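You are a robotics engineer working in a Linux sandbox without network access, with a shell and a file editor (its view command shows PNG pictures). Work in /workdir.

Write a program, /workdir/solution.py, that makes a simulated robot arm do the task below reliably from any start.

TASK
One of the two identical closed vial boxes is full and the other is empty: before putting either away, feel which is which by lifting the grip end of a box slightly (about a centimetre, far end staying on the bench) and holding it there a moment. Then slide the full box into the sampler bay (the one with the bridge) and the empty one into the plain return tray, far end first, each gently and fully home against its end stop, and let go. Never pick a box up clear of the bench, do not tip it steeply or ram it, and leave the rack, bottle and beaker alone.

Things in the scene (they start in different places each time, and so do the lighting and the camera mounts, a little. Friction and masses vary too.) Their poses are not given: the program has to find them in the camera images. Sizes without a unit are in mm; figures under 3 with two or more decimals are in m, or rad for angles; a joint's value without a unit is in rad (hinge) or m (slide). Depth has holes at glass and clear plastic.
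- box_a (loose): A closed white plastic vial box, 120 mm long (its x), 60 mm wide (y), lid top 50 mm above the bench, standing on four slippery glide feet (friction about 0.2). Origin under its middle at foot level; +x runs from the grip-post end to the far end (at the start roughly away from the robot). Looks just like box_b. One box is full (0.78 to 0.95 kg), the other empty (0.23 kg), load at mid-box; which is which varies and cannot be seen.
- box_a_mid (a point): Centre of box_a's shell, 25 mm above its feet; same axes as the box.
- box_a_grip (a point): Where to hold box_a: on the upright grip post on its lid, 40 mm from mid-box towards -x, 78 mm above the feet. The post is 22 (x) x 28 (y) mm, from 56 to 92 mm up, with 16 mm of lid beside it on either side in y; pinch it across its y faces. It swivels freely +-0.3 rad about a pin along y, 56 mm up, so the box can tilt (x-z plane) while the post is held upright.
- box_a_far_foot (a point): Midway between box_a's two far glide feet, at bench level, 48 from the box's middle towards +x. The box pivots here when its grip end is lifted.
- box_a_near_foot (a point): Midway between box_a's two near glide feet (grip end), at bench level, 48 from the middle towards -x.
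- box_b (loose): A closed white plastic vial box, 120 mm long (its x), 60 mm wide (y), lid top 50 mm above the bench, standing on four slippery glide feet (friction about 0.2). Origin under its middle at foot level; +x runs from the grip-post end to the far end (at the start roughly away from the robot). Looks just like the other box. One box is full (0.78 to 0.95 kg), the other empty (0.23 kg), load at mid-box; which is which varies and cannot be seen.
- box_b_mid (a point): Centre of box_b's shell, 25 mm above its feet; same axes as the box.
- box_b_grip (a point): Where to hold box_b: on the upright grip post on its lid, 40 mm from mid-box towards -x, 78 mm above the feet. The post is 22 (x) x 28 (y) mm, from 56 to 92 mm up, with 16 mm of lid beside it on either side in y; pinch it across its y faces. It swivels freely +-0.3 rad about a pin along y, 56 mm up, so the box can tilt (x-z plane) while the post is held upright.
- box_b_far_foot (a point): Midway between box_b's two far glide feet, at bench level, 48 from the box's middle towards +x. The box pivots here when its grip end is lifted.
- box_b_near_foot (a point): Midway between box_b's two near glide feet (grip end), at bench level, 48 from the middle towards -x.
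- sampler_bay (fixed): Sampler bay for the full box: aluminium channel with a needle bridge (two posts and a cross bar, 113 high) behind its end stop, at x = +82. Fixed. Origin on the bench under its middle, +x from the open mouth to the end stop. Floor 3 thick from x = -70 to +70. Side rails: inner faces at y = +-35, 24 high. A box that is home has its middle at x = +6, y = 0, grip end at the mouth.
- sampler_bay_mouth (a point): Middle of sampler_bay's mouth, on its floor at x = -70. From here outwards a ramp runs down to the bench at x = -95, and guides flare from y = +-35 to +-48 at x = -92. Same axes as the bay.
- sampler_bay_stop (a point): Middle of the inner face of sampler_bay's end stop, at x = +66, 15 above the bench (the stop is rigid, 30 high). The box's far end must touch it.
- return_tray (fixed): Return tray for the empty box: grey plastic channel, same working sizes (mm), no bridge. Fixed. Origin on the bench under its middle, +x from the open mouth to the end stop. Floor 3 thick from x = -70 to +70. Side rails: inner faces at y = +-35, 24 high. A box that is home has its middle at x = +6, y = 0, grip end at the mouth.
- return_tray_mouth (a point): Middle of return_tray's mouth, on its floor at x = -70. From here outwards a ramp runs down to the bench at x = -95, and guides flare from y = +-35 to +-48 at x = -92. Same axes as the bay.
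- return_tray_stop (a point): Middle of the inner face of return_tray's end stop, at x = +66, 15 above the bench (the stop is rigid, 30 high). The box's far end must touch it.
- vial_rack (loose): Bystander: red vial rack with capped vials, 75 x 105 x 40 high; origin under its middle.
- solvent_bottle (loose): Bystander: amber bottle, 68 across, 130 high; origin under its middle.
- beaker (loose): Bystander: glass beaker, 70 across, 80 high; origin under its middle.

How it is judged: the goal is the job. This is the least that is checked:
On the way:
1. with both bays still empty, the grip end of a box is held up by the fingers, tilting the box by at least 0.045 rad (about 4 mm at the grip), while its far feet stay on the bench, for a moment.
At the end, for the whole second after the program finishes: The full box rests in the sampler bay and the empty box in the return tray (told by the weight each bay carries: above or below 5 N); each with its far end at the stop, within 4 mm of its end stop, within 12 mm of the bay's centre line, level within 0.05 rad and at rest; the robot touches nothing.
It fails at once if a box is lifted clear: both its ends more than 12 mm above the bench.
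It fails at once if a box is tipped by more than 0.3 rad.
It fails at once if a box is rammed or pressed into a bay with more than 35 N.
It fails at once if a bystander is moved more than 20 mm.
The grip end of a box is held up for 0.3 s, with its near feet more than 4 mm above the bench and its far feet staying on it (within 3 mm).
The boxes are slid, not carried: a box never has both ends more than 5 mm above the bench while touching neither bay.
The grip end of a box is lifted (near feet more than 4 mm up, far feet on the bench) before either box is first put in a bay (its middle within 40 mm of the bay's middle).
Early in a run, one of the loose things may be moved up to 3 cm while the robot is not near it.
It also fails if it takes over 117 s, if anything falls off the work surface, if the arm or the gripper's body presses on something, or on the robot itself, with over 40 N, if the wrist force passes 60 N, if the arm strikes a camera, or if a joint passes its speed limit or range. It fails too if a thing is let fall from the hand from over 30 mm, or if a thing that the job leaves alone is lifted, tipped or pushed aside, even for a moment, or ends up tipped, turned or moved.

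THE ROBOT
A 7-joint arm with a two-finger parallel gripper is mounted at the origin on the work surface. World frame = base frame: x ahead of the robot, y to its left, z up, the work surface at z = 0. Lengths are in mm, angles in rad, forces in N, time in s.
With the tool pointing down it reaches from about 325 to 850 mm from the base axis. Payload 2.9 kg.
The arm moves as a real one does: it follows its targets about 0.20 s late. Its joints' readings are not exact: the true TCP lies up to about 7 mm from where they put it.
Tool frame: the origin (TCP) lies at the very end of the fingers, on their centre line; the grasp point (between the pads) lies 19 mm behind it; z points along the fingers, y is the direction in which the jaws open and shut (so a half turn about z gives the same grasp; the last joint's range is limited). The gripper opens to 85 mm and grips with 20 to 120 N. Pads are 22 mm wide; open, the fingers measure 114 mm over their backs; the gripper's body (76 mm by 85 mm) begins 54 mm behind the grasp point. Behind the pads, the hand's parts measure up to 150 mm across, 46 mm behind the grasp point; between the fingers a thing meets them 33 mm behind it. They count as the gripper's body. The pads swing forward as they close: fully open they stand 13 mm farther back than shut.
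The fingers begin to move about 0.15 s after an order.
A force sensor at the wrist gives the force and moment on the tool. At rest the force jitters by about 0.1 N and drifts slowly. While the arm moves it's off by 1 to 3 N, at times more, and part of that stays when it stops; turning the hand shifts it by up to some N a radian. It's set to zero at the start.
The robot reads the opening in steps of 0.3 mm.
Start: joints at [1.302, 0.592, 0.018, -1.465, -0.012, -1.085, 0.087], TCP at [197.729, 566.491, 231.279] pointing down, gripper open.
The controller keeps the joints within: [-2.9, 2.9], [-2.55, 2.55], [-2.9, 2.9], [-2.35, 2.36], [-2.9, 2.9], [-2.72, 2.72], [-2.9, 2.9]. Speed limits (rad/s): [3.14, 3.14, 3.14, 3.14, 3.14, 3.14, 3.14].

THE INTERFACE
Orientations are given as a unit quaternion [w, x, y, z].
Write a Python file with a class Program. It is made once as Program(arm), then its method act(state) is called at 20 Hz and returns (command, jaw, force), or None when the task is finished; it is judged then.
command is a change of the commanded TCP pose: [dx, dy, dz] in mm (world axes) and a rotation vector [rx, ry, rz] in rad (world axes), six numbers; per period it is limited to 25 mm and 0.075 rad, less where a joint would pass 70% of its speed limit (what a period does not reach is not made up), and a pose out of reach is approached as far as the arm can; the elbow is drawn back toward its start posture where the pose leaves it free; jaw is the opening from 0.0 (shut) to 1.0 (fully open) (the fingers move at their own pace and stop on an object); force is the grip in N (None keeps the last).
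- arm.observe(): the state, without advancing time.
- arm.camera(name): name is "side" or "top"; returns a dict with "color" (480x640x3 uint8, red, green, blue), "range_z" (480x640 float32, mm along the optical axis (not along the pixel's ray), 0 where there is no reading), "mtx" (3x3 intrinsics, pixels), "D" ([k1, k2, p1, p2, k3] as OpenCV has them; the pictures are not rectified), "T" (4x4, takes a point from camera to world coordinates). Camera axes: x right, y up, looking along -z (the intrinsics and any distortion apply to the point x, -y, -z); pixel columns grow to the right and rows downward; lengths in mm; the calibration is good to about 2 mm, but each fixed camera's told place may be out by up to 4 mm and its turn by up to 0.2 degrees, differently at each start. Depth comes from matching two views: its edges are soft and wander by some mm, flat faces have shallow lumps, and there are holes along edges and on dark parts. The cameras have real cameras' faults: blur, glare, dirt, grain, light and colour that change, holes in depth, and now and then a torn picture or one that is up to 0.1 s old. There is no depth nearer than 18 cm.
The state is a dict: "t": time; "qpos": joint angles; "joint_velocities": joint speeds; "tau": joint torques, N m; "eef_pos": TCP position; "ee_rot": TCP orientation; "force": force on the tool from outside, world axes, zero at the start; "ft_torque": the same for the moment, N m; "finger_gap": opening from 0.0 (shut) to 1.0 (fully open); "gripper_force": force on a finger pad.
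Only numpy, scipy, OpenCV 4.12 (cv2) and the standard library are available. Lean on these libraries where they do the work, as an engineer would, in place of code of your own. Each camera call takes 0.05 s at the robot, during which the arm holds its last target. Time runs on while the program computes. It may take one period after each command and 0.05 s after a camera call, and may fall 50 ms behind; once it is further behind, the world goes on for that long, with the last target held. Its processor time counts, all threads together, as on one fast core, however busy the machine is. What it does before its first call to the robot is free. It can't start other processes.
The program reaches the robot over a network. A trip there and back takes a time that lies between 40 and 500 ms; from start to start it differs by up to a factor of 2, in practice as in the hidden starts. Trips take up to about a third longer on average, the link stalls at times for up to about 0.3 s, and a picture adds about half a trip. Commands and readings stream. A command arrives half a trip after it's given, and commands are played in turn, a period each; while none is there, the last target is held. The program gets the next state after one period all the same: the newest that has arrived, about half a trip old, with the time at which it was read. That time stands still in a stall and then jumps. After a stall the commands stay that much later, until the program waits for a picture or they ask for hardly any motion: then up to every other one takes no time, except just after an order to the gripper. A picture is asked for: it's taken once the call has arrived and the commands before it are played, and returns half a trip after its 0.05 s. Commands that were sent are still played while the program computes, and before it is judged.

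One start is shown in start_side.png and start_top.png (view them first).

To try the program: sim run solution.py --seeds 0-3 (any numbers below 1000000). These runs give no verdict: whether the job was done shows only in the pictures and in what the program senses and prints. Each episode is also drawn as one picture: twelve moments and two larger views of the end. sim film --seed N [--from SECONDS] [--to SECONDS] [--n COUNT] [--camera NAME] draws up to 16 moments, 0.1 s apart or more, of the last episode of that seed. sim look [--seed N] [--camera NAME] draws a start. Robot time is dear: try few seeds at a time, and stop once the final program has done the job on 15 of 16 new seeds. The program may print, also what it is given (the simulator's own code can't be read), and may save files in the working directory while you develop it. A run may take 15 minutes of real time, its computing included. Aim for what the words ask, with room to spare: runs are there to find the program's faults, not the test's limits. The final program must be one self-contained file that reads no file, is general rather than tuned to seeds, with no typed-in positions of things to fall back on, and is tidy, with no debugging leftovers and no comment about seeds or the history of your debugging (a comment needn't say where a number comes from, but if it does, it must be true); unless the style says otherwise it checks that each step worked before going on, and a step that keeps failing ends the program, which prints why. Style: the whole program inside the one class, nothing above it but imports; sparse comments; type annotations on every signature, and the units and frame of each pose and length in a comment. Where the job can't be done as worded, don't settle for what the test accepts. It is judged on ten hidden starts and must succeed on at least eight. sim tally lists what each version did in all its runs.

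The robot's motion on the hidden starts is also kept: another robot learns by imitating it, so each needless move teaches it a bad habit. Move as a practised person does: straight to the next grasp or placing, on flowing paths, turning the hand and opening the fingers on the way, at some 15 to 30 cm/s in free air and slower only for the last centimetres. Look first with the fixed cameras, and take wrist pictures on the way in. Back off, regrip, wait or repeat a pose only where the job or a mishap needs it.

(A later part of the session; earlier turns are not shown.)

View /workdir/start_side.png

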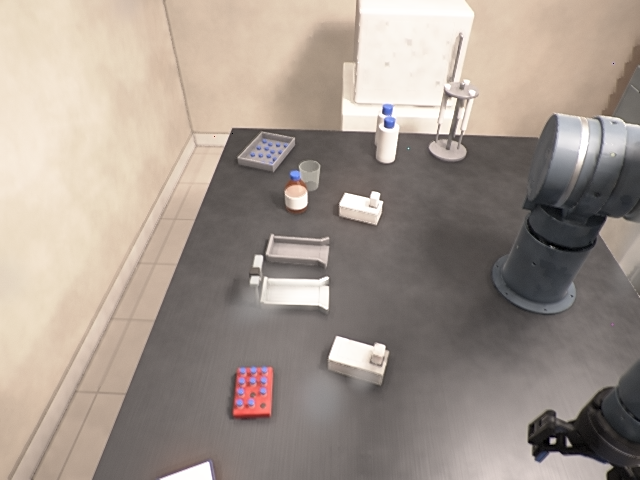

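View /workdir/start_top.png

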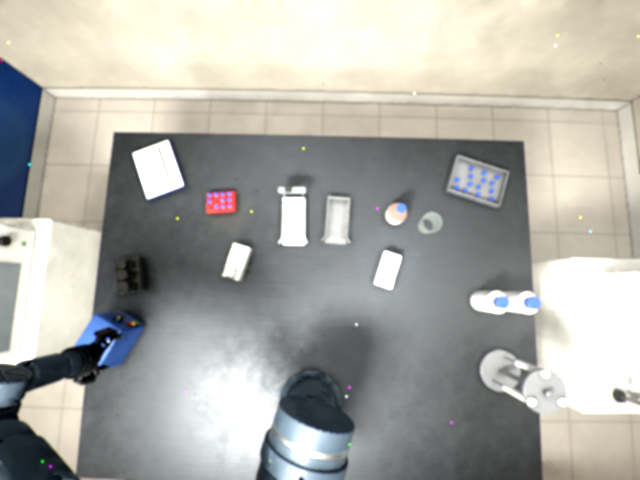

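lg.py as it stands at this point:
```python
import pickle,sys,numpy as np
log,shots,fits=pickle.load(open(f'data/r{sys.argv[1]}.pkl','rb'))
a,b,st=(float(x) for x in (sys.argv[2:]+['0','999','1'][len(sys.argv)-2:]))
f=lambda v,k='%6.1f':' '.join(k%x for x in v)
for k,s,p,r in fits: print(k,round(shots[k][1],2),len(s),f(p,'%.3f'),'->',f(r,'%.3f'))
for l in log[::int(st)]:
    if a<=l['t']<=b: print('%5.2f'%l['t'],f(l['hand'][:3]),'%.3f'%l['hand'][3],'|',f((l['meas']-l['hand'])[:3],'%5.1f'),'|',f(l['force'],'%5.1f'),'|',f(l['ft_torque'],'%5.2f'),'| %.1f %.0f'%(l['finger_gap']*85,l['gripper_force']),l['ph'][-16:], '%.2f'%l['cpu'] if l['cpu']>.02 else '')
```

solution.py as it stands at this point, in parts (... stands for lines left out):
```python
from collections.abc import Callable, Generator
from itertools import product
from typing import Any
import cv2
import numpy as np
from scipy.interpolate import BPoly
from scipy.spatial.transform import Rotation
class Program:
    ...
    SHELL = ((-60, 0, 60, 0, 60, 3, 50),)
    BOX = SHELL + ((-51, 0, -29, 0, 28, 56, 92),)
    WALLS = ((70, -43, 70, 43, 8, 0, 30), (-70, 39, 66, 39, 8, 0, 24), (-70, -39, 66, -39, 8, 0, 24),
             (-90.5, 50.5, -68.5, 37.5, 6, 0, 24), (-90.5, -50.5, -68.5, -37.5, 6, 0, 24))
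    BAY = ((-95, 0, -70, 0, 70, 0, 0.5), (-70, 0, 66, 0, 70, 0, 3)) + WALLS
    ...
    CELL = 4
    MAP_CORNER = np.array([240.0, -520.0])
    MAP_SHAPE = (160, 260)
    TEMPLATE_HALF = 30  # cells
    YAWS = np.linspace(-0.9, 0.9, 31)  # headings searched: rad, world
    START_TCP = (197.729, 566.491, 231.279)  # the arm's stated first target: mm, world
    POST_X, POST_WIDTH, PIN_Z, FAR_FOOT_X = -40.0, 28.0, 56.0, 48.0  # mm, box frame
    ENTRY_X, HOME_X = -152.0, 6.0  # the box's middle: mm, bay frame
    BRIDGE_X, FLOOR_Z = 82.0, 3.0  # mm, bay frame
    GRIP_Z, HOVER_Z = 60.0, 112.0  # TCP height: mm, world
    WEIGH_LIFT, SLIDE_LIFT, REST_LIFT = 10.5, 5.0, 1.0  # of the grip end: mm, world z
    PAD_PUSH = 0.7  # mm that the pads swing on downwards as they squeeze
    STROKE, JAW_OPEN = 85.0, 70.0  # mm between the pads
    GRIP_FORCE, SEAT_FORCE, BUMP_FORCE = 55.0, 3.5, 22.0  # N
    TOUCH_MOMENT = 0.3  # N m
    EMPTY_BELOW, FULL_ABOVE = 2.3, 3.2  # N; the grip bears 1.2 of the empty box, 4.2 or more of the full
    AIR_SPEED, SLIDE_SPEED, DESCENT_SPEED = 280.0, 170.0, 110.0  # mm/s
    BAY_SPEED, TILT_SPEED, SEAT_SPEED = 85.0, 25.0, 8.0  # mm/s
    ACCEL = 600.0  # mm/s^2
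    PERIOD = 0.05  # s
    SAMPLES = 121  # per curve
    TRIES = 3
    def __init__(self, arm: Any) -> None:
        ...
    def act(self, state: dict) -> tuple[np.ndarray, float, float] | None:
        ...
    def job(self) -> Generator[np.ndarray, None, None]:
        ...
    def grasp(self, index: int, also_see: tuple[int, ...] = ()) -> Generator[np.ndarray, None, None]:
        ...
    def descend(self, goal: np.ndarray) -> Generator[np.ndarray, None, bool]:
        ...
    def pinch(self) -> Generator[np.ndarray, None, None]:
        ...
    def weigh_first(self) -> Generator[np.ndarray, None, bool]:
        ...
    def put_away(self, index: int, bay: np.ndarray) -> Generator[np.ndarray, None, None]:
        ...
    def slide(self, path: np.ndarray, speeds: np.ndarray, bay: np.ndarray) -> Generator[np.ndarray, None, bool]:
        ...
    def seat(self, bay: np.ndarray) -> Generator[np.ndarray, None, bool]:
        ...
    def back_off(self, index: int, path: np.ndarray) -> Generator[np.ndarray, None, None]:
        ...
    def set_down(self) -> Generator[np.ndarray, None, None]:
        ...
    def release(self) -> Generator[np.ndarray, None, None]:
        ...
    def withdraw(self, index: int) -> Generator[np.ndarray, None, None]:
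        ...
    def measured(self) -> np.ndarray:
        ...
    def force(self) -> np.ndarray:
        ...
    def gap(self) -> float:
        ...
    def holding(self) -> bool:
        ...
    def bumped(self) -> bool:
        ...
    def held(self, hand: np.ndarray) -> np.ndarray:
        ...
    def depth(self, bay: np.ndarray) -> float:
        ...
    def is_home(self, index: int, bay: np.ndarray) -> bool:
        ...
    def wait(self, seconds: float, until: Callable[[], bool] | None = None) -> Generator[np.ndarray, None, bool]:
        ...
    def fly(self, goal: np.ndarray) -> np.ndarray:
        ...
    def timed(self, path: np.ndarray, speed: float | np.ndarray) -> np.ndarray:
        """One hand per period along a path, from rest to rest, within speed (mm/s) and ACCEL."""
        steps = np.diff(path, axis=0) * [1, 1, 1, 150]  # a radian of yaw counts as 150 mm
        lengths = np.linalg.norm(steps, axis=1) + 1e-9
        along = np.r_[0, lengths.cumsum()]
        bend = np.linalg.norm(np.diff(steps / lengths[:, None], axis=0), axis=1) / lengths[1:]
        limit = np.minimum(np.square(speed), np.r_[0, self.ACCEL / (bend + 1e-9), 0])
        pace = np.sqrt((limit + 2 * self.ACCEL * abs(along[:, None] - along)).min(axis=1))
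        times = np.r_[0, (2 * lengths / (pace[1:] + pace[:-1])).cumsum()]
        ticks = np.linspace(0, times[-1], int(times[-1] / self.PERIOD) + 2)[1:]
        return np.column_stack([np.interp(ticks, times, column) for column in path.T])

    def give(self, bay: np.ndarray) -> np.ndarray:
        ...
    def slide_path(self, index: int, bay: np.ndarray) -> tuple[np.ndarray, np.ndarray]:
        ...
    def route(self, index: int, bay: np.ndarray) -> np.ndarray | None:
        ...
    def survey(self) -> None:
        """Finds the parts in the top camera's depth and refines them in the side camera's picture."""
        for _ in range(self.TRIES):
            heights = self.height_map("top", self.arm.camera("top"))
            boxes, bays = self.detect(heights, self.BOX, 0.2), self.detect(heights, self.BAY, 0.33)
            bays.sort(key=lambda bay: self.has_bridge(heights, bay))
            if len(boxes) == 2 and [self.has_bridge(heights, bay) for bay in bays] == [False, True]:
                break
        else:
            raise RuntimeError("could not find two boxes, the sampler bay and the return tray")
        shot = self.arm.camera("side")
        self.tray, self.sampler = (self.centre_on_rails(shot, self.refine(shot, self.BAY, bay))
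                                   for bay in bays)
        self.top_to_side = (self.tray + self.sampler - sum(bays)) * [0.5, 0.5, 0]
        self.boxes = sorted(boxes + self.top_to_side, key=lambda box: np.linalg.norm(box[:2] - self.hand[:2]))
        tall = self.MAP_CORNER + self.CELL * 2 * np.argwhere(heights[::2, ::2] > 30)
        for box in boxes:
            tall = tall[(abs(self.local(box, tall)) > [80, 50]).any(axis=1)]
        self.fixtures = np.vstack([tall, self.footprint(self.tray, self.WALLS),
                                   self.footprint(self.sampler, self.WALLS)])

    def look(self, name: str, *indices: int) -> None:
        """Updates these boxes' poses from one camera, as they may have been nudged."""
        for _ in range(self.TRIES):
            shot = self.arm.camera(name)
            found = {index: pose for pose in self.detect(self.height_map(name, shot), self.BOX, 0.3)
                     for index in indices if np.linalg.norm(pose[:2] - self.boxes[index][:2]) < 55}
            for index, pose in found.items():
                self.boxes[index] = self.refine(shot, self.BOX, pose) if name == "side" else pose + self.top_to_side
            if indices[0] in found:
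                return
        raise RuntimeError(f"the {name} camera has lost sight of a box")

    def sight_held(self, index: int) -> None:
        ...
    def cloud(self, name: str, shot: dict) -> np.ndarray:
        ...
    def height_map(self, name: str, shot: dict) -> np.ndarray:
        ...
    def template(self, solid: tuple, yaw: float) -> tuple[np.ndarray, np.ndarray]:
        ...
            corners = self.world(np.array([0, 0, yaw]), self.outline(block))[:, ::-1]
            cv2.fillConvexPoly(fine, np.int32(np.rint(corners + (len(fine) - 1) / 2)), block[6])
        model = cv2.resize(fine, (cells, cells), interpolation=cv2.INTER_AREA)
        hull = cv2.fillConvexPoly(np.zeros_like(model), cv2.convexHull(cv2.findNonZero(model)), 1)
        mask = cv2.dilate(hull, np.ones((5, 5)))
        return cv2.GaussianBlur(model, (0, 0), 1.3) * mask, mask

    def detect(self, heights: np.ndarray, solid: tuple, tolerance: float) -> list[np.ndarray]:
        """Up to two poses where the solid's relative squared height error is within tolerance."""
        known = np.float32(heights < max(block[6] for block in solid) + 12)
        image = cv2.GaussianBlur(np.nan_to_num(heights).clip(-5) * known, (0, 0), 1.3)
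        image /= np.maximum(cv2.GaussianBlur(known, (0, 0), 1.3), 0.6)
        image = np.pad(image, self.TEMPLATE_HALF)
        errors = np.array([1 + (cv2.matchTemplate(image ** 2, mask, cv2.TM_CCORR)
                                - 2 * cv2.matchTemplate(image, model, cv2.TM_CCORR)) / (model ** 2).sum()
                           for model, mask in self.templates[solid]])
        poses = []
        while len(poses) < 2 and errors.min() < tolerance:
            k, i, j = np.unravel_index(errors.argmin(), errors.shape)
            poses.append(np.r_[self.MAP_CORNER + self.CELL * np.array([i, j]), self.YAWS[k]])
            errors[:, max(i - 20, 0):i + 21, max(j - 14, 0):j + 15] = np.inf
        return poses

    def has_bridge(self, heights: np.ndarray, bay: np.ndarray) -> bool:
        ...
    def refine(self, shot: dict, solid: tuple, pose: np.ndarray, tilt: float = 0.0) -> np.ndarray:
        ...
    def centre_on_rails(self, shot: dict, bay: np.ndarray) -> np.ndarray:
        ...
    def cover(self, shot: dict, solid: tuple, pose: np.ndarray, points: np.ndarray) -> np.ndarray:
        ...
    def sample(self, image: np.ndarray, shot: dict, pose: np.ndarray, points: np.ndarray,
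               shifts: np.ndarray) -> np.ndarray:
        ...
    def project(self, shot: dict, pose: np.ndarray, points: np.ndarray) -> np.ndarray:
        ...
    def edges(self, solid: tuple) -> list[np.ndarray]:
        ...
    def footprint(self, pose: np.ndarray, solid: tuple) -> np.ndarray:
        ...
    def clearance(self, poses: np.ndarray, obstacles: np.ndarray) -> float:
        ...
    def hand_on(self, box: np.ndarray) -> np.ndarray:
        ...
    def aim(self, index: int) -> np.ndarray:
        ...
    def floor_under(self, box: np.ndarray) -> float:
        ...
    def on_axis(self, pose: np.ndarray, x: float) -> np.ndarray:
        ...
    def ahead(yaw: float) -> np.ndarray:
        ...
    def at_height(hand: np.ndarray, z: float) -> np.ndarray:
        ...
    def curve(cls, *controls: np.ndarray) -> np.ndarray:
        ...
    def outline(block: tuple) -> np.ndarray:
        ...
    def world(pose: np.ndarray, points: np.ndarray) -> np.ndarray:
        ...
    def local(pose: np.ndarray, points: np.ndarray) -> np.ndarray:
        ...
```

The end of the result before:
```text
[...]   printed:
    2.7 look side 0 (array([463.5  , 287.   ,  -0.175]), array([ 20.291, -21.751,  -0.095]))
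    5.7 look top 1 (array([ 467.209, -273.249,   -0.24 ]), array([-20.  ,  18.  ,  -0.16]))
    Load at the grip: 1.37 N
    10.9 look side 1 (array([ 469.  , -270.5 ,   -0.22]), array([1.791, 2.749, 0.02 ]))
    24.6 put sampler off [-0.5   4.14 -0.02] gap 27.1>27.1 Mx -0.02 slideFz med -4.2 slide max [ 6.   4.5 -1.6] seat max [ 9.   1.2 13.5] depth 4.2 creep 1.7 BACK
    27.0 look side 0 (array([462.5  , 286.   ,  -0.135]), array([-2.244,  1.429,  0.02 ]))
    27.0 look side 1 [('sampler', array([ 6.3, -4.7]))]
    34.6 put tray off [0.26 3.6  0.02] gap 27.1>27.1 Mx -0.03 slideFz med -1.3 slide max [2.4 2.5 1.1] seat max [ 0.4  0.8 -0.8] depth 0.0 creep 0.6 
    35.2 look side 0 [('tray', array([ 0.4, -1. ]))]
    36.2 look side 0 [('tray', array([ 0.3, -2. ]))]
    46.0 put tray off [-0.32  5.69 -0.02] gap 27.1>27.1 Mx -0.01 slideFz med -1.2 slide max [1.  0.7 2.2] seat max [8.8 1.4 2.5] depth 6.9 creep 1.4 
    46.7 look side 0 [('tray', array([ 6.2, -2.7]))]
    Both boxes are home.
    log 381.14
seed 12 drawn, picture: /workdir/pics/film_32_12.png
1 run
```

```bash
cd /workdir; python3 lg.py 381.14 37.5 46.2 5 | tail -n +13;  python3 lg.py 381.14 18 21 3 | tail -n +13
```

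View /workdir/pics/film_32_12.png

```text
12 38.5 1 660.000 98.000 0.115 -> 660.500 96.500 0.130
13 47.09 2 668.000 104.000 0.000 -> 666.000 98.000 0.130
37.56  620.5   97.0   63.0 0.115 |  -1.1   1.6  13.5 |  -0.6   0.8  -1.0 | -0.00 -0.01  0.01 | 70.0 0 grasp/pinch/wait 
37.81  620.5   97.0   63.7 0.115 |  -0.9   0.5  -0.4 |  -0.1  -0.2  -0.1 | -0.02 -0.01  0.00 | 70.0 0 grasp/pinch 
38.06  620.5   97.0   67.3 0.115 |   0.3  -0.5  -3.7 |  -0.6   0.2  -0.0 | -0.03 -0.01  0.01 | 57.1 0 grasp/pinch 
38.61  620.5   97.0   69.2 0.115 |  -0.3  -0.5  -5.4 |   0.8   0.3   1.0 | -0.05 -0.17  0.00 | 27.1 55 y/put_away/slide 
38.88  620.5   97.0   69.0 0.115 |  -0.9   0.0  -1.2 |  -0.5  -0.0  -1.1 | -0.04 -0.05 -0.00 | 27.1 54 y/put_away/slide 
39.13  620.5   97.0   68.8 0.115 |  -1.0   0.0  -0.4 |  -0.2   0.2  -1.4 | -0.03 -0.04  0.01 | 27.1 54 y/put_away/slide 
39.38  620.5   97.0   68.6 0.115 |  -1.0  -0.0  -0.3 |  -0.0   0.2  -1.2 | -0.01 -0.04  0.01 | 27.1 54 y/put_away/slide 
39.60  620.5   97.0   68.4 0.115 |  -1.0   0.0  -0.1 |  -0.1   0.2  -1.3 | -0.04 -0.04  0.00 | 27.1 54 y/put_away/slide 
39.88  620.5   97.0   68.3 0.115 |  -1.0  -0.0   0.1 |  -0.2  -0.0  -1.3 | -0.02 -0.03  0.01 | 27.1 54 y/put_away/slide 
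40.13  620.5   97.0   68.1 0.115 |   0.3   0.3   0.9 |  -0.5   0.2  -1.2 | -0.04  0.01  0.01 | 27.1 54 y/put_away/slide 
40.38  620.5   97.0   67.9 0.115 |   0.2   0.3   1.0 |  -0.2   0.1  -1.2 | -0.02 -0.01  0.01 | 27.1 54 y/put_away/slide 
40.63  620.5   97.0   67.7 0.115 |   0.3   0.3   1.2 |  -0.3   0.2  -1.1 | -0.04 -0.00  0.01 | 27.1 54 y/put_away/slide 
40.87  620.5   97.0   67.5 0.115 |   0.3  -0.8   1.6 |  -0.1   0.3  -1.4 | -0.06 -0.02 -0.01 | 27.1 54 y/put_away/slide 
41.13  620.5   97.0   67.3 0.115 |   0.1  -0.5   1.7 |  -0.2   0.1  -1.3 | -0.04  0.00  0.00 | 27.1 54 y/put_away/slide 
41.38  620.5   97.0   67.2 0.115 |   0.1  -0.5   1.9 |  -0.2   0.3  -1.1 | -0.06 -0.00 -0.01 | 27.1 54 y/put_away/slide 
41.62  620.5   97.0   67.0 0.115 |   0.0  -0.5   1.8 |  -0.2   0.4  -0.7 | -0.04  0.01  0.01 | 27.1 54 y/put_away/slide 
41.88  620.5   97.0   66.8 0.115 |   0.2  -0.4   0.2 |  -0.0   0.2  -1.3 | -0.03 -0.04  0.01 | 27.1 54 y/put_away/slide 
42.10  620.5   97.0   66.6 0.115 |   0.2  -0.4   0.4 |  -0.0   0.2  -1.2 | -0.03 -0.03  0.01 | 27.1 54 y/put_away/slide 
42.36  620.5   97.0   66.4 0.115 |   0.2  -0.4   0.6 |  -0.2   0.2  -1.1 | -0.03 -0.01  0.01 | 27.1 54 y/put_away/slide 
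42.62  620.5   97.0   66.3 0.115 |   0.2  -0.3   0.9 |  -0.3   0.0  -1.2 | -0.05 -0.02 -0.01 | 27.1 54 y/put_away/slide 
42.88  620.5   97.0   66.1 0.115 |   0.3  -0.1  -0.0 |  -0.2  -0.1  -1.5 |  0.01  0.05  0.01 | 27.1 54 y/put_away/slide 
43.12  620.5   97.0   65.9 0.115 |   0.4  -0.1   0.0 |  -0.3   0.1  -0.9 | -0.01  0.01  0.01 | 27.1 54 y/put_away/slide 
43.38  620.5   97.0   65.7 0.115 |   0.4  -0.1   0.2 |  -0.2   0.2  -1.1 | -0.01  0.01  0.01 | 27.1 54 y/put_away/slide 
43.62  620.5   97.0   65.5 0.115 |   0.4  -0.1   0.4 |  -0.3   0.2  -1.1 | -0.00  0.01  0.01 | 27.1 54 y/put_away/slide 
43.88  620.5   97.0   65.3 0.115 |   0.4  -0.1   0.6 |  -0.3   0.2  -1.4 | -0.01  0.02  0.01 | 27.1 54 y/put_away/slide 
44.12  620.3   97.0   65.2 0.115 |   0.6  -0.1   0.6 |  -0.2   0.4  -1.3 | -0.01  0.02  0.00 | 27.1 54 y/seat/seat/seat 
44.38  622.3   97.2   65.2 0.115 |  -1.4  -0.3   0.6 |  -0.2   0.2  -1.3 | -0.01  0.02  0.01 | 27.1 54 y/seat/seat/seat 
44.62  624.3   97.4   65.2 0.115 |  -3.4  -0.5   0.6 |  -0.2   0.1  -0.9 | -0.00  0.03  0.01 | 27.1 54 y/seat/seat/seat 
44.88  626.3   97.6   65.2 0.115 |  -6.0  -0.9  -1.5 |  -1.6  -0.0  -0.1 | -0.07  0.16  0.01 | 27.1 54 y/seat/seat/seat 
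45.12  628.3   97.9   65.2 0.115 |  -2.3   2.2  -0.5 |  -0.5   0.6  -0.6 | -0.04  0.03 -0.01 | 27.1 54 y/seat/seat/seat 
45.38  630.3   98.1   65.2 0.115 |  -3.8   1.7  -0.4 |  -1.6   0.5  -0.8 |  0.08  0.24  0.02 | 27.1 54 y/seat/seat/seat 
45.61  628.2   97.9   65.2 0.115 |  -1.5   0.6  -0.6 |  -7.0   1.4   1.2 |  0.26  1.45  0.03 | 27.1 55 way/release/wait 
45.88  628.2   97.9   65.2 0.115 |  -1.4   0.6  -0.8 |  -8.8   1.4   2.3 |  0.25  1.86 -0.01 | 27.1 55 way/release/wait 
46.13  628.2   97.9   76.1 0.115 |   0.4   0.5 -11.2 |   0.3   0.1  -0.0 |  0.01 -0.03  0.01 | 62.6 0 withdraw 
12 38.5 1 660.000 98.000 0.115 -> 660.500 96.500 0.130
13 47.09 2 668.000 104.000 0.000 -> 666.000 98.000 0.130
18.11  569.4  -82.9   67.5 -0.055 |  37.6  -2.1  -3.6 |   3.8  -0.3  13.5 |  0.17 -1.05  0.03 | 27.1 57 ut_away/back_off 
18.26  556.7  -82.2   67.5 -0.055 |  38.5  -2.3  -3.5 |   4.4   0.8   1.3 |  0.01 -0.82  0.00 | 27.1 55 ut_away/back_off 
18.38  544.1  -81.5   67.5 -0.055 |  39.0  -3.9  -3.3 |   1.0   0.2  -6.1 | -0.05 -0.16  0.01 | 27.1 55 ut_away/back_off 
18.56  531.5  -80.8   67.4 -0.055 |  37.3  -3.5  -0.6 |   0.5  -0.5  -4.7 | -0.05 -0.22 -0.01 | 27.1 54 ut_away/back_off 
18.71  518.9  -80.1   67.2 -0.055 |  38.1  -2.2   0.3 |   2.0   0.7  -4.9 | -0.01 -0.19  0.00 | 27.1 54 ut_away/back_off 
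18.85  506.2  -79.4   67.1 -0.055 |  38.8  -2.1   0.5 |   1.7   0.9  -5.0 | -0.02 -0.20  0.01 | 27.1 54 ut_away/back_off 
19.02  493.6  -78.7   66.9 -0.055 |  37.5  -2.0   0.7 |   0.6   0.3  -5.3 | -0.02 -0.19  0.01 | 27.1 54 ut_away/back_off 
19.17  481.0  -78.0   66.7 -0.055 |  37.6  -2.0   0.8 |   0.2   0.6  -6.0 | -0.02 -0.19  0.01 | 27.1 54 ut_away/back_off 
19.32  468.4  -77.3   66.4 -0.055 |  37.6  -2.0   0.8 |   1.4   0.6  -4.8 | -0.02 -0.19  0.00 | 27.1 54 ut_away/back_off 
19.47  459.0  -76.8   66.2 -0.055 |  34.4  -1.9   0.8 |   0.7   0.3  -5.3 | -0.03 -0.17  0.00 | 27.1 55 ut_away/back_off 
19.62  457.6  -76.7   66.2 -0.055 |  22.9  -1.3   0.6 |   0.4   0.4  -5.5 |  0.01 -0.11 -0.00 | 27.1 55 ay/back_off/wait 
19.73  457.6  -76.7   66.2 -0.055 |  13.2  -0.7   0.4 |   0.8   0.0  -5.0 |  0.00 -0.12  0.01 | 27.1 55 ay/back_off/wait 
19.88  457.6  -76.7   66.2 -0.055 |   3.9  -0.3   0.5 |  -0.3   0.0  -5.8 | -0.02 -0.06  0.00 | 27.1 55 ay/back_off/wait 
20.39  451.1  -76.1   66.2 -0.062 |   6.9  -0.7   0.4 |   0.6   0.3  -5.3 | -0.00 -0.10  0.01 | 27.1 55 y/put_away/slide 
20.53  448.0  -75.4   66.2 -0.072 |  10.0  -1.3   0.4 |   0.6   0.3  -5.3 | -0.01 -0.12  0.01 | 27.1 55 y/put_away/slide 
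20.70  459.1  -75.9   66.2 -0.075 |  -3.0  -0.6  -0.1 |   1.0  -0.7  -5.4 | -0.01 -0.22  0.02 | 27.1 55 y/put_away/slide 
20.84  471.8  -76.6   66.2 -0.075 | -23.2   0.7  -1.2 |  -0.5   0.3  -5.4 |  0.00 -0.01  0.01 | 27.1 55 y/put_away/slide 
20.98  484.6  -77.3   66.4 -0.075 | -36.5   1.7  -0.5 |   0.5   0.4  -4.6 |  0.04 -0.03  0.03 | 27.1 55 y/put_away/slide
```

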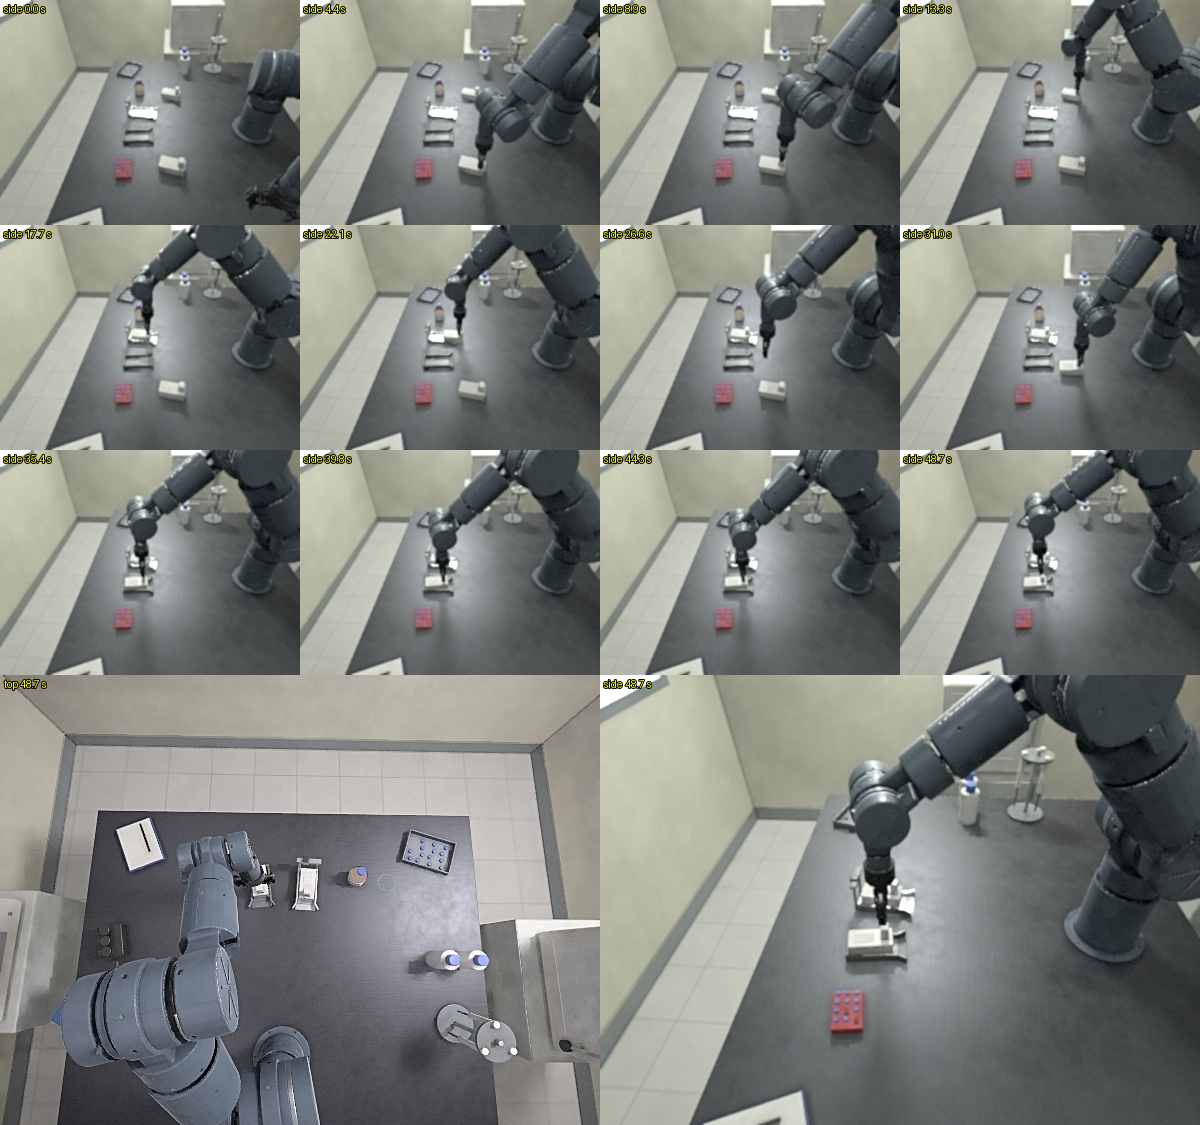

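```bash
cd /workdir; python3 - <<'E'
s=open('solution.py').read()
def rep(a,b):
    global s
    assert s.count(a)==1,a
    s=s.replace(a,b)
if 'clip(self.SEAT_SPEED)' not in s:
    rep("abs(along[:, None] - along)).min(axis=1))","abs(along[:, None] - along)).min(axis=1)).clip(self.SEAT_SPEED)")
    a=s.index('            found = {index: pose'); b=s.index('            if indices[0] in found')
    s=s[:a]+'''            candidates = self.detect(self.height_map(name, shot), self.BOX, 6, 0.45)
            found = {index: pose for pose in reversed(candidates) for index in indices
                     if np.linalg.norm(pose[:2] - self.boxes[index][:2]) < 50}
            for index, pose in found.items():
                self.boxes[index] = self.refine(shot, self.BOX, pose) if name == "side" else pose + self.top_to_side
'''+s[b:]
    rep("self.BOX, 0.2), self.detect(heights, self.BAY, 0.33)","self.BOX, 2, 0.2), self.detect(heights, self.BAY, 2, 0.33)")
    rep('''solid: tuple, tolerance: float) -> list[np.ndarray]:
        """Up to two poses where''','''solid: tuple, count: int, tolerance: float) -> list[np.ndarray]:
        """Up to count poses, best first, where''')
    rep("len(poses) < 2 and","len(poses) < count and")
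    open('solution.py','w').write(s)
E
sed -n 1,385p solution.py; awk 'length>120' solution.py
```

```text
from collections.abc import Callable, Generator
from itertools import product
from typing import Any

import cv2
import numpy as np
from scipy.interpolate import BPoly
from scipy.spatial.transform import Rotation


class Program:
    """Weighs one vial box by its grip end, then slides each box home in its bay.

    Units are mm, rad, N and s throughout. A "pose" is a part's (x, y, yaw) on the bench and a
    "hand" is the downward TCP's (x, y, z, yaw), both in the world frame; a "path" is rows of hands.
    """

    # Solids are upright blocks (x0, y0, x1, y1 of the centre line, width, z0, z1): mm, part frame.
    SHELL = ((-60, 0, 60, 0, 60, 3, 50),)
    BOX = SHELL + ((-51, 0, -29, 0, 28, 56, 92),)
    WALLS = ((70, -43, 70, 43, 8, 0, 30), (-70, 39, 66, 39, 8, 0, 24), (-70, -39, 66, -39, 8, 0, 24),
             (-90.5, 50.5, -68.5, 37.5, 6, 0, 24), (-90.5, -50.5, -68.5, -37.5, 6, 0, 24))
    BAY = ((-95, 0, -70, 0, 70, 0, 0.5), (-70, 0, 66, 0, 70, 0, 3)) + WALLS

    # Height map: cell size and corner (mm, world), and cells along x and y.
    CELL = 4
    MAP_CORNER = np.array([240.0, -520.0])
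    MAP_SHAPE = (160, 260)
    TEMPLATE_HALF = 30  # cells
    YAWS = np.linspace(-0.9, 0.9, 31)  # headings searched: rad, world

    START_TCP = (197.729, 566.491, 231.279)  # the arm's stated first target: mm, world
    POST_X, POST_WIDTH, PIN_Z, FAR_FOOT_X = -40.0, 28.0, 56.0, 48.0  # mm, box frame
    ENTRY_X, HOME_X = -152.0, 6.0  # the box's middle: mm, bay frame
    BRIDGE_X, FLOOR_Z = 82.0, 3.0  # mm, bay frame
    GRIP_Z, HOVER_Z = 60.0, 112.0  # TCP height: mm, world
    WEIGH_LIFT, SLIDE_LIFT, REST_LIFT = 10.5, 5.0, 1.0  # of the grip end: mm, world z
    PAD_PUSH = 0.7  # mm that the pads swing on downwards as they squeeze
    STROKE, JAW_OPEN = 85.0, 70.0  # mm between the pads
    GRIP_FORCE, SEAT_FORCE, BUMP_FORCE = 55.0, 3.5, 22.0  # N
    TOUCH_MOMENT = 0.3  # N m
    EMPTY_BELOW, FULL_ABOVE = 2.3, 3.2  # N; the grip bears 1.2 of the empty box, 4.2 or more of the full
    AIR_SPEED, SLIDE_SPEED, DESCENT_SPEED = 280.0, 170.0, 110.0  # mm/s
    BAY_SPEED, TILT_SPEED, SEAT_SPEED = 85.0, 25.0, 8.0  # mm/s
    ACCEL = 600.0  # mm/s^2
    PERIOD = 0.05  # s
    SAMPLES = 121  # per curve
    TRIES = 3

    def __init__(self, arm: Any) -> None:
        self.templates = {solid: [self.template(solid, yaw) for yaw in self.YAWS]
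                          for solid in (self.BOX, self.BAY)}
        self.rays: dict[str, np.ndarray] = {}
        self.boxes: list[np.ndarray] = []  # poses as the side camera sees them
        self.sampler = self.tray = np.zeros(3)  # likewise
        self.fixtures = np.zeros((0, 2))  # points a sliding box must miss: mm, world
        self.top_to_side = np.zeros(3)  # what to add to a pose seen by the top camera
        self.grip_offset = np.zeros(4)  # the hand as commanded, less the hand on the box as seen
        self.offsets_y: list[tuple[float, float]] = []  # (where, offset) per sighting: mm, world y
        self.arm = arm
        self.state = arm.observe()
        self.hand = np.r_[self.START_TCP, self.measured()[3]]  # as commanded
        self.level_z = self.GRIP_Z  # TCP height at which the held box is level on the bench: mm, world
        self.jaw = self.STROKE
        self.tare = np.zeros(3)  # N, world
        self.script = self.job()

    def act(self, state: dict) -> tuple[np.ndarray, float, float] | None:
        self.state = state
        try:
            target = next(self.script)
        except StopIteration:
            return None
        except RuntimeError as reason:
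            print(f"Stopped: {reason}")
            return None
        step, self.hand = target - self.hand, target
        return np.r_[step[:3], 0.0, 0.0, step[3]], self.jaw / self.STROKE, self.GRIP_FORCE

    # ---- The job: each step yields one hand per period ----

    def job(self) -> Generator[np.ndarray, None, None]:
        self.survey()
        full = yield from self.weigh_first()
        bays = [self.sampler, self.tray] if full else [self.tray, self.sampler]
        first, second = 0, 1
        if self.route(first, bays[first]) is None:  # the other box is in the way
            first, second = second, first
            yield from self.set_down()
            yield from self.grasp(first)
        yield from self.put_away(first, bays[first])
        yield from self.grasp(second, also_see=(first,))
        yield from self.put_away(second, bays[second])
        yield from self.withdraw(second)
        for index in (second, first) * (self.TRIES - 1):
            if not self.is_home(index, bays[index]):
                yield from self.grasp(index)
                yield from self.put_away(index, bays[index])
                yield from self.withdraw(index)
        if not all(self.is_home(index, bay) for index, bay in enumerate(bays)):
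            raise RuntimeError("a box is still seen short of its end stop")
        print("Both boxes are home.")

    def grasp(self, index: int, also_see: tuple[int, ...] = ()) -> Generator[np.ndarray, None, None]:
        for _ in range(self.TRIES):
            self.jaw = self.JAW_OPEN
            yield from self.fly(self.at_height(self.aim(index), self.HOVER_Z))
            self.look("side", index, *also_see)
            if (yield from self.descend(self.aim(index))):
                yield from self.pinch()
                self.sight_held(index)
                if (yield from self.wait(1.5, self.holding)):
                    return
            yield from self.release()
        raise RuntimeError("could not get hold of a grip post")

    def descend(self, goal: np.ndarray) -> Generator[np.ndarray, None, bool]:
        above = self.at_height(goal, self.HOVER_Z)
        for hand in self.timed(self.curve(self.hand, above, above, above, goal), self.DESCENT_SPEED):
            if self.bumped():
                return False
            yield hand
        return True

    def pinch(self) -> Generator[np.ndarray, None, None]:
        """Shuts the jaws, rising as they bite lest they press the box down, and zeroes the force."""
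        yield from self.wait(0.2)
        self.jaw = 0.0
        start, free = self.hand, [self.state]
        for t in np.arange(0, 3, self.PERIOD):
            yield start + [0, 0, np.interp(t, [0.15, 0.5], [0, self.SLIDE_LIFT]), 0]
            if self.gap() > self.JAW_OPEN - 20:
                free.append(self.state)
            elif t >= 0.5:
                break
        self.tare = np.mean([state["force"] for state in free[-5:]], axis=0)
        bite_z = free[-1]["eef_pos"][2] + self.PAD_PUSH
        self.level_z = self.GRIP_Z + np.clip(bite_z - start[2], -2, 2)
        yield start + [0, 0, self.level_z - self.GRIP_Z + self.SLIDE_LIFT, 0]

    def weigh_first(self) -> Generator[np.ndarray, None, bool]:
        """Grasps the nearer box, tilts it about its far feet, and tells whether it is full."""
        for _ in range(self.TRIES):
            yield from self.grasp(0)
            low = self.hand
            high = low + (self.WEIGH_LIFT - self.SLIDE_LIFT) * (0.65 * self.ahead(low[3]) + [0, 0, 1, 0])
            yield from self.timed(self.curve(low, high), self.TILT_SPEED)
            self.look("top", 1)  # while the arm settles
            yield from self.wait(0.25)
            loads = []
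            for _ in range(8):
                yield self.hand
                loads.append(-self.force()[2])
            yield from self.timed(self.curve(high, low), self.TILT_SPEED)
            load = float(np.median(loads))
            print(f"Load at the grip: {load:.2f} N")
            if self.holding() and not self.EMPTY_BELOW <= load <= self.FULL_ABOVE:
                return load > self.FULL_ABOVE
            yield from self.set_down()
        raise RuntimeError("could not tell whether the box is full")

    def put_away(self, index: int, bay: np.ndarray) -> Generator[np.ndarray, None, None]:
        for _ in range(self.TRIES):
            path, speeds = self.slide_path(index, bay)
            if (yield from self.slide(path, speeds, bay)) and (yield from self.seat(bay)):
                self.boxes[index] = self.held(self.measured())
                yield from self.release()
                return
            if not self.holding():
                raise RuntimeError("the grip post slipped from the fingers")
            yield from self.back_off(index, path)
        yield from self.release()
        raise RuntimeError("a box would not go home")

    def slide(self, path: np.ndarray, speeds: np.ndarray, bay: np.ndarray) -> Generator[np.ndarray, None, bool]:
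        trim = np.zeros(4)
        for hand in self.timed(path, speeds):
            if self.bumped() or self.gap() < self.POST_WIDTH / 2:
                return False
            trim += self.give(bay)
            yield hand + trim
        return True

    def seat(self, bay: np.ndarray) -> Generator[np.ndarray, None, bool]:
        """Creeps up to the end stop: the quieter moment tells of the touch, the force confirms it."""
        forward, left = self.ahead(bay[2]), self.ahead(bay[2] + np.pi / 2)
        start, moments, pushes = self.hand, [], []
        for _ in range(200):
            moments.append(self.state["ft_torque"] @ left[:3])
            pushes.append(-self.force() @ forward[:3])
            if moments[-1] > np.median(moments[-15:]) + self.TOUCH_MOMENT or self.bumped():
                firm = min(np.median(pushes[-15:]) + self.SEAT_FORCE, self.BUMP_FORCE / 2)
                lead = (self.hand - self.measured()) @ forward
                yield self.hand - max(lead - 1.5, 0) * forward  # leaves 1.5 mm of preload
                if (yield from self.wait(0.6, lambda: -self.force() @ forward[:3] > firm)):
                    return self.depth(bay) > self.HOME_X - 10
            if (self.hand - start) @ forward > 25 or self.bumped():
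                break
            read_at = self.state["t"]
            yield self.hand + self.SEAT_SPEED * self.PERIOD * forward + self.give(bay)
            if self.state["t"] == read_at:  # the link has stalled: do not push on blind
                yield from self.wait(1.0, lambda: self.state["t"] > read_at)
        return False

    def back_off(self, index: int, path: np.ndarray) -> Generator[np.ndarray, None, None]:
        """Draws a snagged box back along its path, out of the bay, and sights it afresh."""
        here = self.measured()
        reached = np.linalg.norm(path[:, :2] - here[:2], axis=1).argmin()
        back = path[max(min(reached - 10, self.SAMPLES - 1), 0)]
        while np.linalg.norm((here - self.hand)[:2]) > 1:
            yield self.hand + ((here - self.hand) * [1, 1, 0, 0]).clip(-15, 15)
        yield from self.timed(self.curve(self.hand, self.at_height(self.hand, path[:, 2].max()), back),
                              self.BAY_SPEED)
        yield from self.wait(0.4)
        self.boxes[index] = self.held(self.hand)
        self.sight_held(index)

    def set_down(self) -> Generator[np.ndarray, None, None]:
        rest = self.at_height(self.hand, self.level_z + self.REST_LIFT)
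        yield from self.timed(self.curve(self.hand, rest), self.TILT_SPEED)
        yield from self.wait(0.2)
        yield from self.release()

    def release(self) -> Generator[np.ndarray, None, None]:
        self.jaw = self.JAW_OPEN
        if not (yield from self.wait(3.0, lambda: self.gap() > self.POST_WIDTH + 2)):
            raise RuntimeError("the gripper did not open")

    def withdraw(self, index: int) -> Generator[np.ndarray, None, None]:
        clear = self.at_height(self.hand, self.HOVER_Z + 20)
        yield from self.timed(self.curve(self.hand, clear), self.AIR_SPEED)
        self.look("side", index)

    # ---- Senses ----

    def measured(self) -> np.ndarray:
        x_axis = Rotation.from_quat(np.roll(self.state["ee_rot"], -1)).apply([1, 0, 0])
        return np.r_[self.state["eef_pos"], np.arctan2(x_axis[1], x_axis[0])]

    def force(self) -> np.ndarray:
        return self.state["force"] - self.tare

    def gap(self) -> float:
        return self.state["finger_gap"] * self.STROKE

    def holding(self) -> bool:
        return abs(self.gap() - self.POST_WIDTH) < 3 and self.state["gripper_force"] > 8

    def bumped(self) -> bool:
        return np.linalg.norm(self.force()) > self.BUMP_FORCE

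    def held(self, hand: np.ndarray) -> np.ndarray:
        """Pose of the box held by this hand."""
        return self.on_axis((hand - self.grip_offset)[[0, 1, 3]], -self.POST_X)

    def depth(self, bay: np.ndarray) -> float:
        """Where the held box's middle is by the arm's readings: mm, x of the bay frame."""
        return self.local(bay, self.held(self.measured())[:2])[0]

    def is_home(self, index: int, bay: np.ndarray) -> bool:
        x, y = self.local(bay, self.boxes[index][:2])
        return x > self.HOME_X - 3.5 and abs(y) < 15

    # ---- Motion ----

    def wait(self, seconds: float, until: Callable[[], bool] | None = None) -> Generator[np.ndarray, None, bool]:
        for _ in range(round(seconds / self.PERIOD)):
            yield self.hand
            if until and until():
                return True
        return False

    def fly(self, goal: np.ndarray) -> np.ndarray:
        """Hands that arc over the posts to a goal above one of them."""
        rise = [self.at_height(self.hand, self.HOVER_Z + 35)] * 3 if self.hand[2] < self.HOVER_Z else []
        return self.timed(self.curve(self.hand, *rise, goal + [0, 0, 35, 0], goal), self.AIR_SPEED)

    def timed(self, path: np.ndarray, speed: float | np.ndarray) -> np.ndarray:
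        """One hand per period along a path, from rest to rest, within speed (mm/s) and ACCEL."""
        steps = np.diff(path, axis=0) * [1, 1, 1, 150]  # a radian of yaw counts as 150 mm
        lengths = np.linalg.norm(steps, axis=1) + 1e-9
        along = np.r_[0, lengths.cumsum()]
        bend = np.linalg.norm(np.diff(steps / lengths[:, None], axis=0), axis=1) / lengths[1:]
        limit = np.minimum(np.square(speed), np.r_[0, self.ACCEL / (bend + 1e-9), 0])
        pace = np.sqrt((limit + 2 * self.ACCEL * abs(along[:, None] - along)).min(axis=1)).clip(self.SEAT_SPEED)
        times = np.r_[0, (2 * lengths / (pace[1:] + pace[:-1])).cumsum()]
        ticks = np.linspace(0, times[-1], int(times[-1] / self.PERIOD) + 2)[1:]
        return np.column_stack([np.interp(ticks, times, column) for column in path.T])

    def give(self, bay: np.ndarray) -> np.ndarray:
        """This period's shift of the hand (mm, world) away from a rail or floor that it presses on."""
        left = self.ahead(bay[2] + np.pi / 2)
        side = self.force() @ left[:3] if self.depth(bay) > self.ENTRY_X else 0.0
        sideways = np.interp(side, [-6, -2, 2, 6], [-6, 0, 0, 6])  # N to mm/s
        upward = np.interp(self.force()[2], [4, 12], [0, 3])
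        return (sideways * left + [0, 0, upward, 0]) * self.PERIOD

    def slide_path(self, index: int, bay: np.ndarray) -> tuple[np.ndarray, np.ndarray]:
        """The path, and speeds (mm/s) along it, that take the held box to just short of the stop."""
        start, near_x = self.boxes[index], self.HOME_X - 6
        if self.floor_under(start) > 0:
            to_go = near_x - self.local(bay, start[:2])[0]
            route, run = start[None], self.curve(start, start + to_go * self.ahead(bay[2])[:3])
        elif (route := self.route(index, bay)) is not None:
            run = self.curve(route[-1], self.on_axis(bay, near_x))
        else:
            raise RuntimeError("no clear way to slide a box to its bay")
        x = np.r_[[self.ENTRY_X] * len(route), self.local(bay, run[1:, :2])[:, 0]]
        path = np.array([self.hand_on(pose) for pose in (*route, *run[1:])])
        path += self.hand - path[0]
        drift = np.interp(bay[1], *zip(*sorted(self.offsets_y))) - self.grip_offset[1]
        path[:, 1] += drift * np.minimum(np.arange(len(path)), len(route) - 1) / (self.SAMPLES - 1)
        path[:, 2] -= np.interp(x, [-25, near_x], [0, self.SLIDE_LIFT - self.REST_LIFT])
        return path, np.interp(x, [self.ENTRY_X, self.ENTRY_X + 1, -35, near_x],
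                               [self.SLIDE_SPEED, self.BAY_SPEED, self.BAY_SPEED, 1.5 * self.SEAT_SPEED])

    def route(self, index: int, bay: np.ndarray) -> np.ndarray | None:
        """Poses of the tightest clear sweep that brings a box square to a bay's mouth."""
        start, entry = self.boxes[index], self.on_axis(bay, self.ENTRY_X)
        obstacles = np.vstack([self.fixtures, self.footprint(self.boxes[1 - index], self.SHELL)])
        room = self.clearance(start[None], obstacles)
        # Margin to keep, pull-back at the start and run-up at the end: mm.
        sweeps = sorted(product((0, 25, 50, 90, 140), (25, 50, 80, 120)), key=sum)
        for margin, (back, run_up) in product((13, 6), sweeps):
            poses = self.curve(start, start - back * self.ahead(bay[2])[:3],
                               self.on_axis(bay, self.ENTRY_X - run_up), entry)
            if self.clearance(poses[::3], obstacles) >= min(margin, room - 1):
                return poses
        return None

    # ---- Vision ----

    def survey(self) -> None:
        """Finds the parts in the top camera's depth and refines them in the side camera's picture."""
        for _ in range(self.TRIES):
            heights = self.height_map("top", self.arm.camera("top"))
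            boxes, bays = self.detect(heights, self.BOX, 2, 0.2), self.detect(heights, self.BAY, 2, 0.33)
            bays.sort(key=lambda bay: self.has_bridge(heights, bay))
            if len(boxes) == 2 and [self.has_bridge(heights, bay) for bay in bays] == [False, True]:
                break
        else:
            raise RuntimeError("could not find two boxes, the sampler bay and the return tray")
        shot = self.arm.camera("side")
        self.tray, self.sampler = (self.centre_on_rails(shot, self.refine(shot, self.BAY, bay))
                                   for bay in bays)
        self.top_to_side = (self.tray + self.sampler - sum(bays)) * [0.5, 0.5, 0]
        self.boxes = sorted(boxes + self.top_to_side, key=lambda box: np.linalg.norm(box[:2] - self.hand[:2]))
        tall = self.MAP_CORNER + self.CELL * 2 * np.argwhere(heights[::2, ::2] > 30)
        for box in boxes:
            tall = tall[(abs(self.local(box, tall)) > [80, 50]).any(axis=1)]
        self.fixtures = np.vstack([tall, self.footprint(self.tray, self.WALLS),
                                   self.footprint(self.sampler, self.WALLS)])

    def look(self, name: str, *indices: int) -> None:
        """Updates these boxes' poses from one camera, as they may have been nudged."""
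        for _ in range(self.TRIES):
            shot = self.arm.camera(name)
            candidates = self.detect(self.height_map(name, shot), self.BOX, 6, 0.45)
            found = {index: pose for pose in reversed(candidates) for index in indices
                     if np.linalg.norm(pose[:2] - self.boxes[index][:2]) < 50}
            for index, pose in found.items():
                self.boxes[index] = self.refine(shot, self.BOX, pose) if name == "side" else pose + self.top_to_side
            if indices[0] in found:
                return
        raise RuntimeError(f"the {name} camera has lost sight of a box")

    def sight_held(self, index: int) -> None:
        """Measures where the jaws have put the box, which takes out the arm's and camera's offsets."""
        shot, box = self.arm.camera("side"), self.boxes[index]
        lift = self.arm.observe()["eef_pos"][2] - self.level_z - self.floor_under(box)
        tilt = max(lift, 0) / (self.FAR_FOOT_X - self.POST_X)
        self.boxes[index] = self.on_axis(self.refine(shot, self.SHELL, box, tilt), self.PIN_Z * tilt)
        self.grip_offset = self.hand - self.hand_on(self.boxes[index])
        self.offsets_y.append((self.hand[1], self.grip_offset[1]))

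    def cloud(self, name: str, shot: dict) -> np.ndarray:
        """Images of x, y and z (mm, world); holes come out at the camera's own place."""
        depth, to_world = shot["range_z"], np.float32(shot["T"])
        if name not in self.rays:
            x, y = cv2.initInverseRectificationMap(shot["mtx"], np.float64(shot["D"]), None, np.eye(3),
                                                   depth.shape[::-1], cv2.CV_32FC1)
            self.rays[name] = np.tensordot(to_world[:3, :3], [x, -y, -np.ones_like(x)], 1)
        return self.rays[name] * depth + to_world[:3, 3, None, None]

    def height_map(self, name: str, shot: dict) -> np.ndarray:
```

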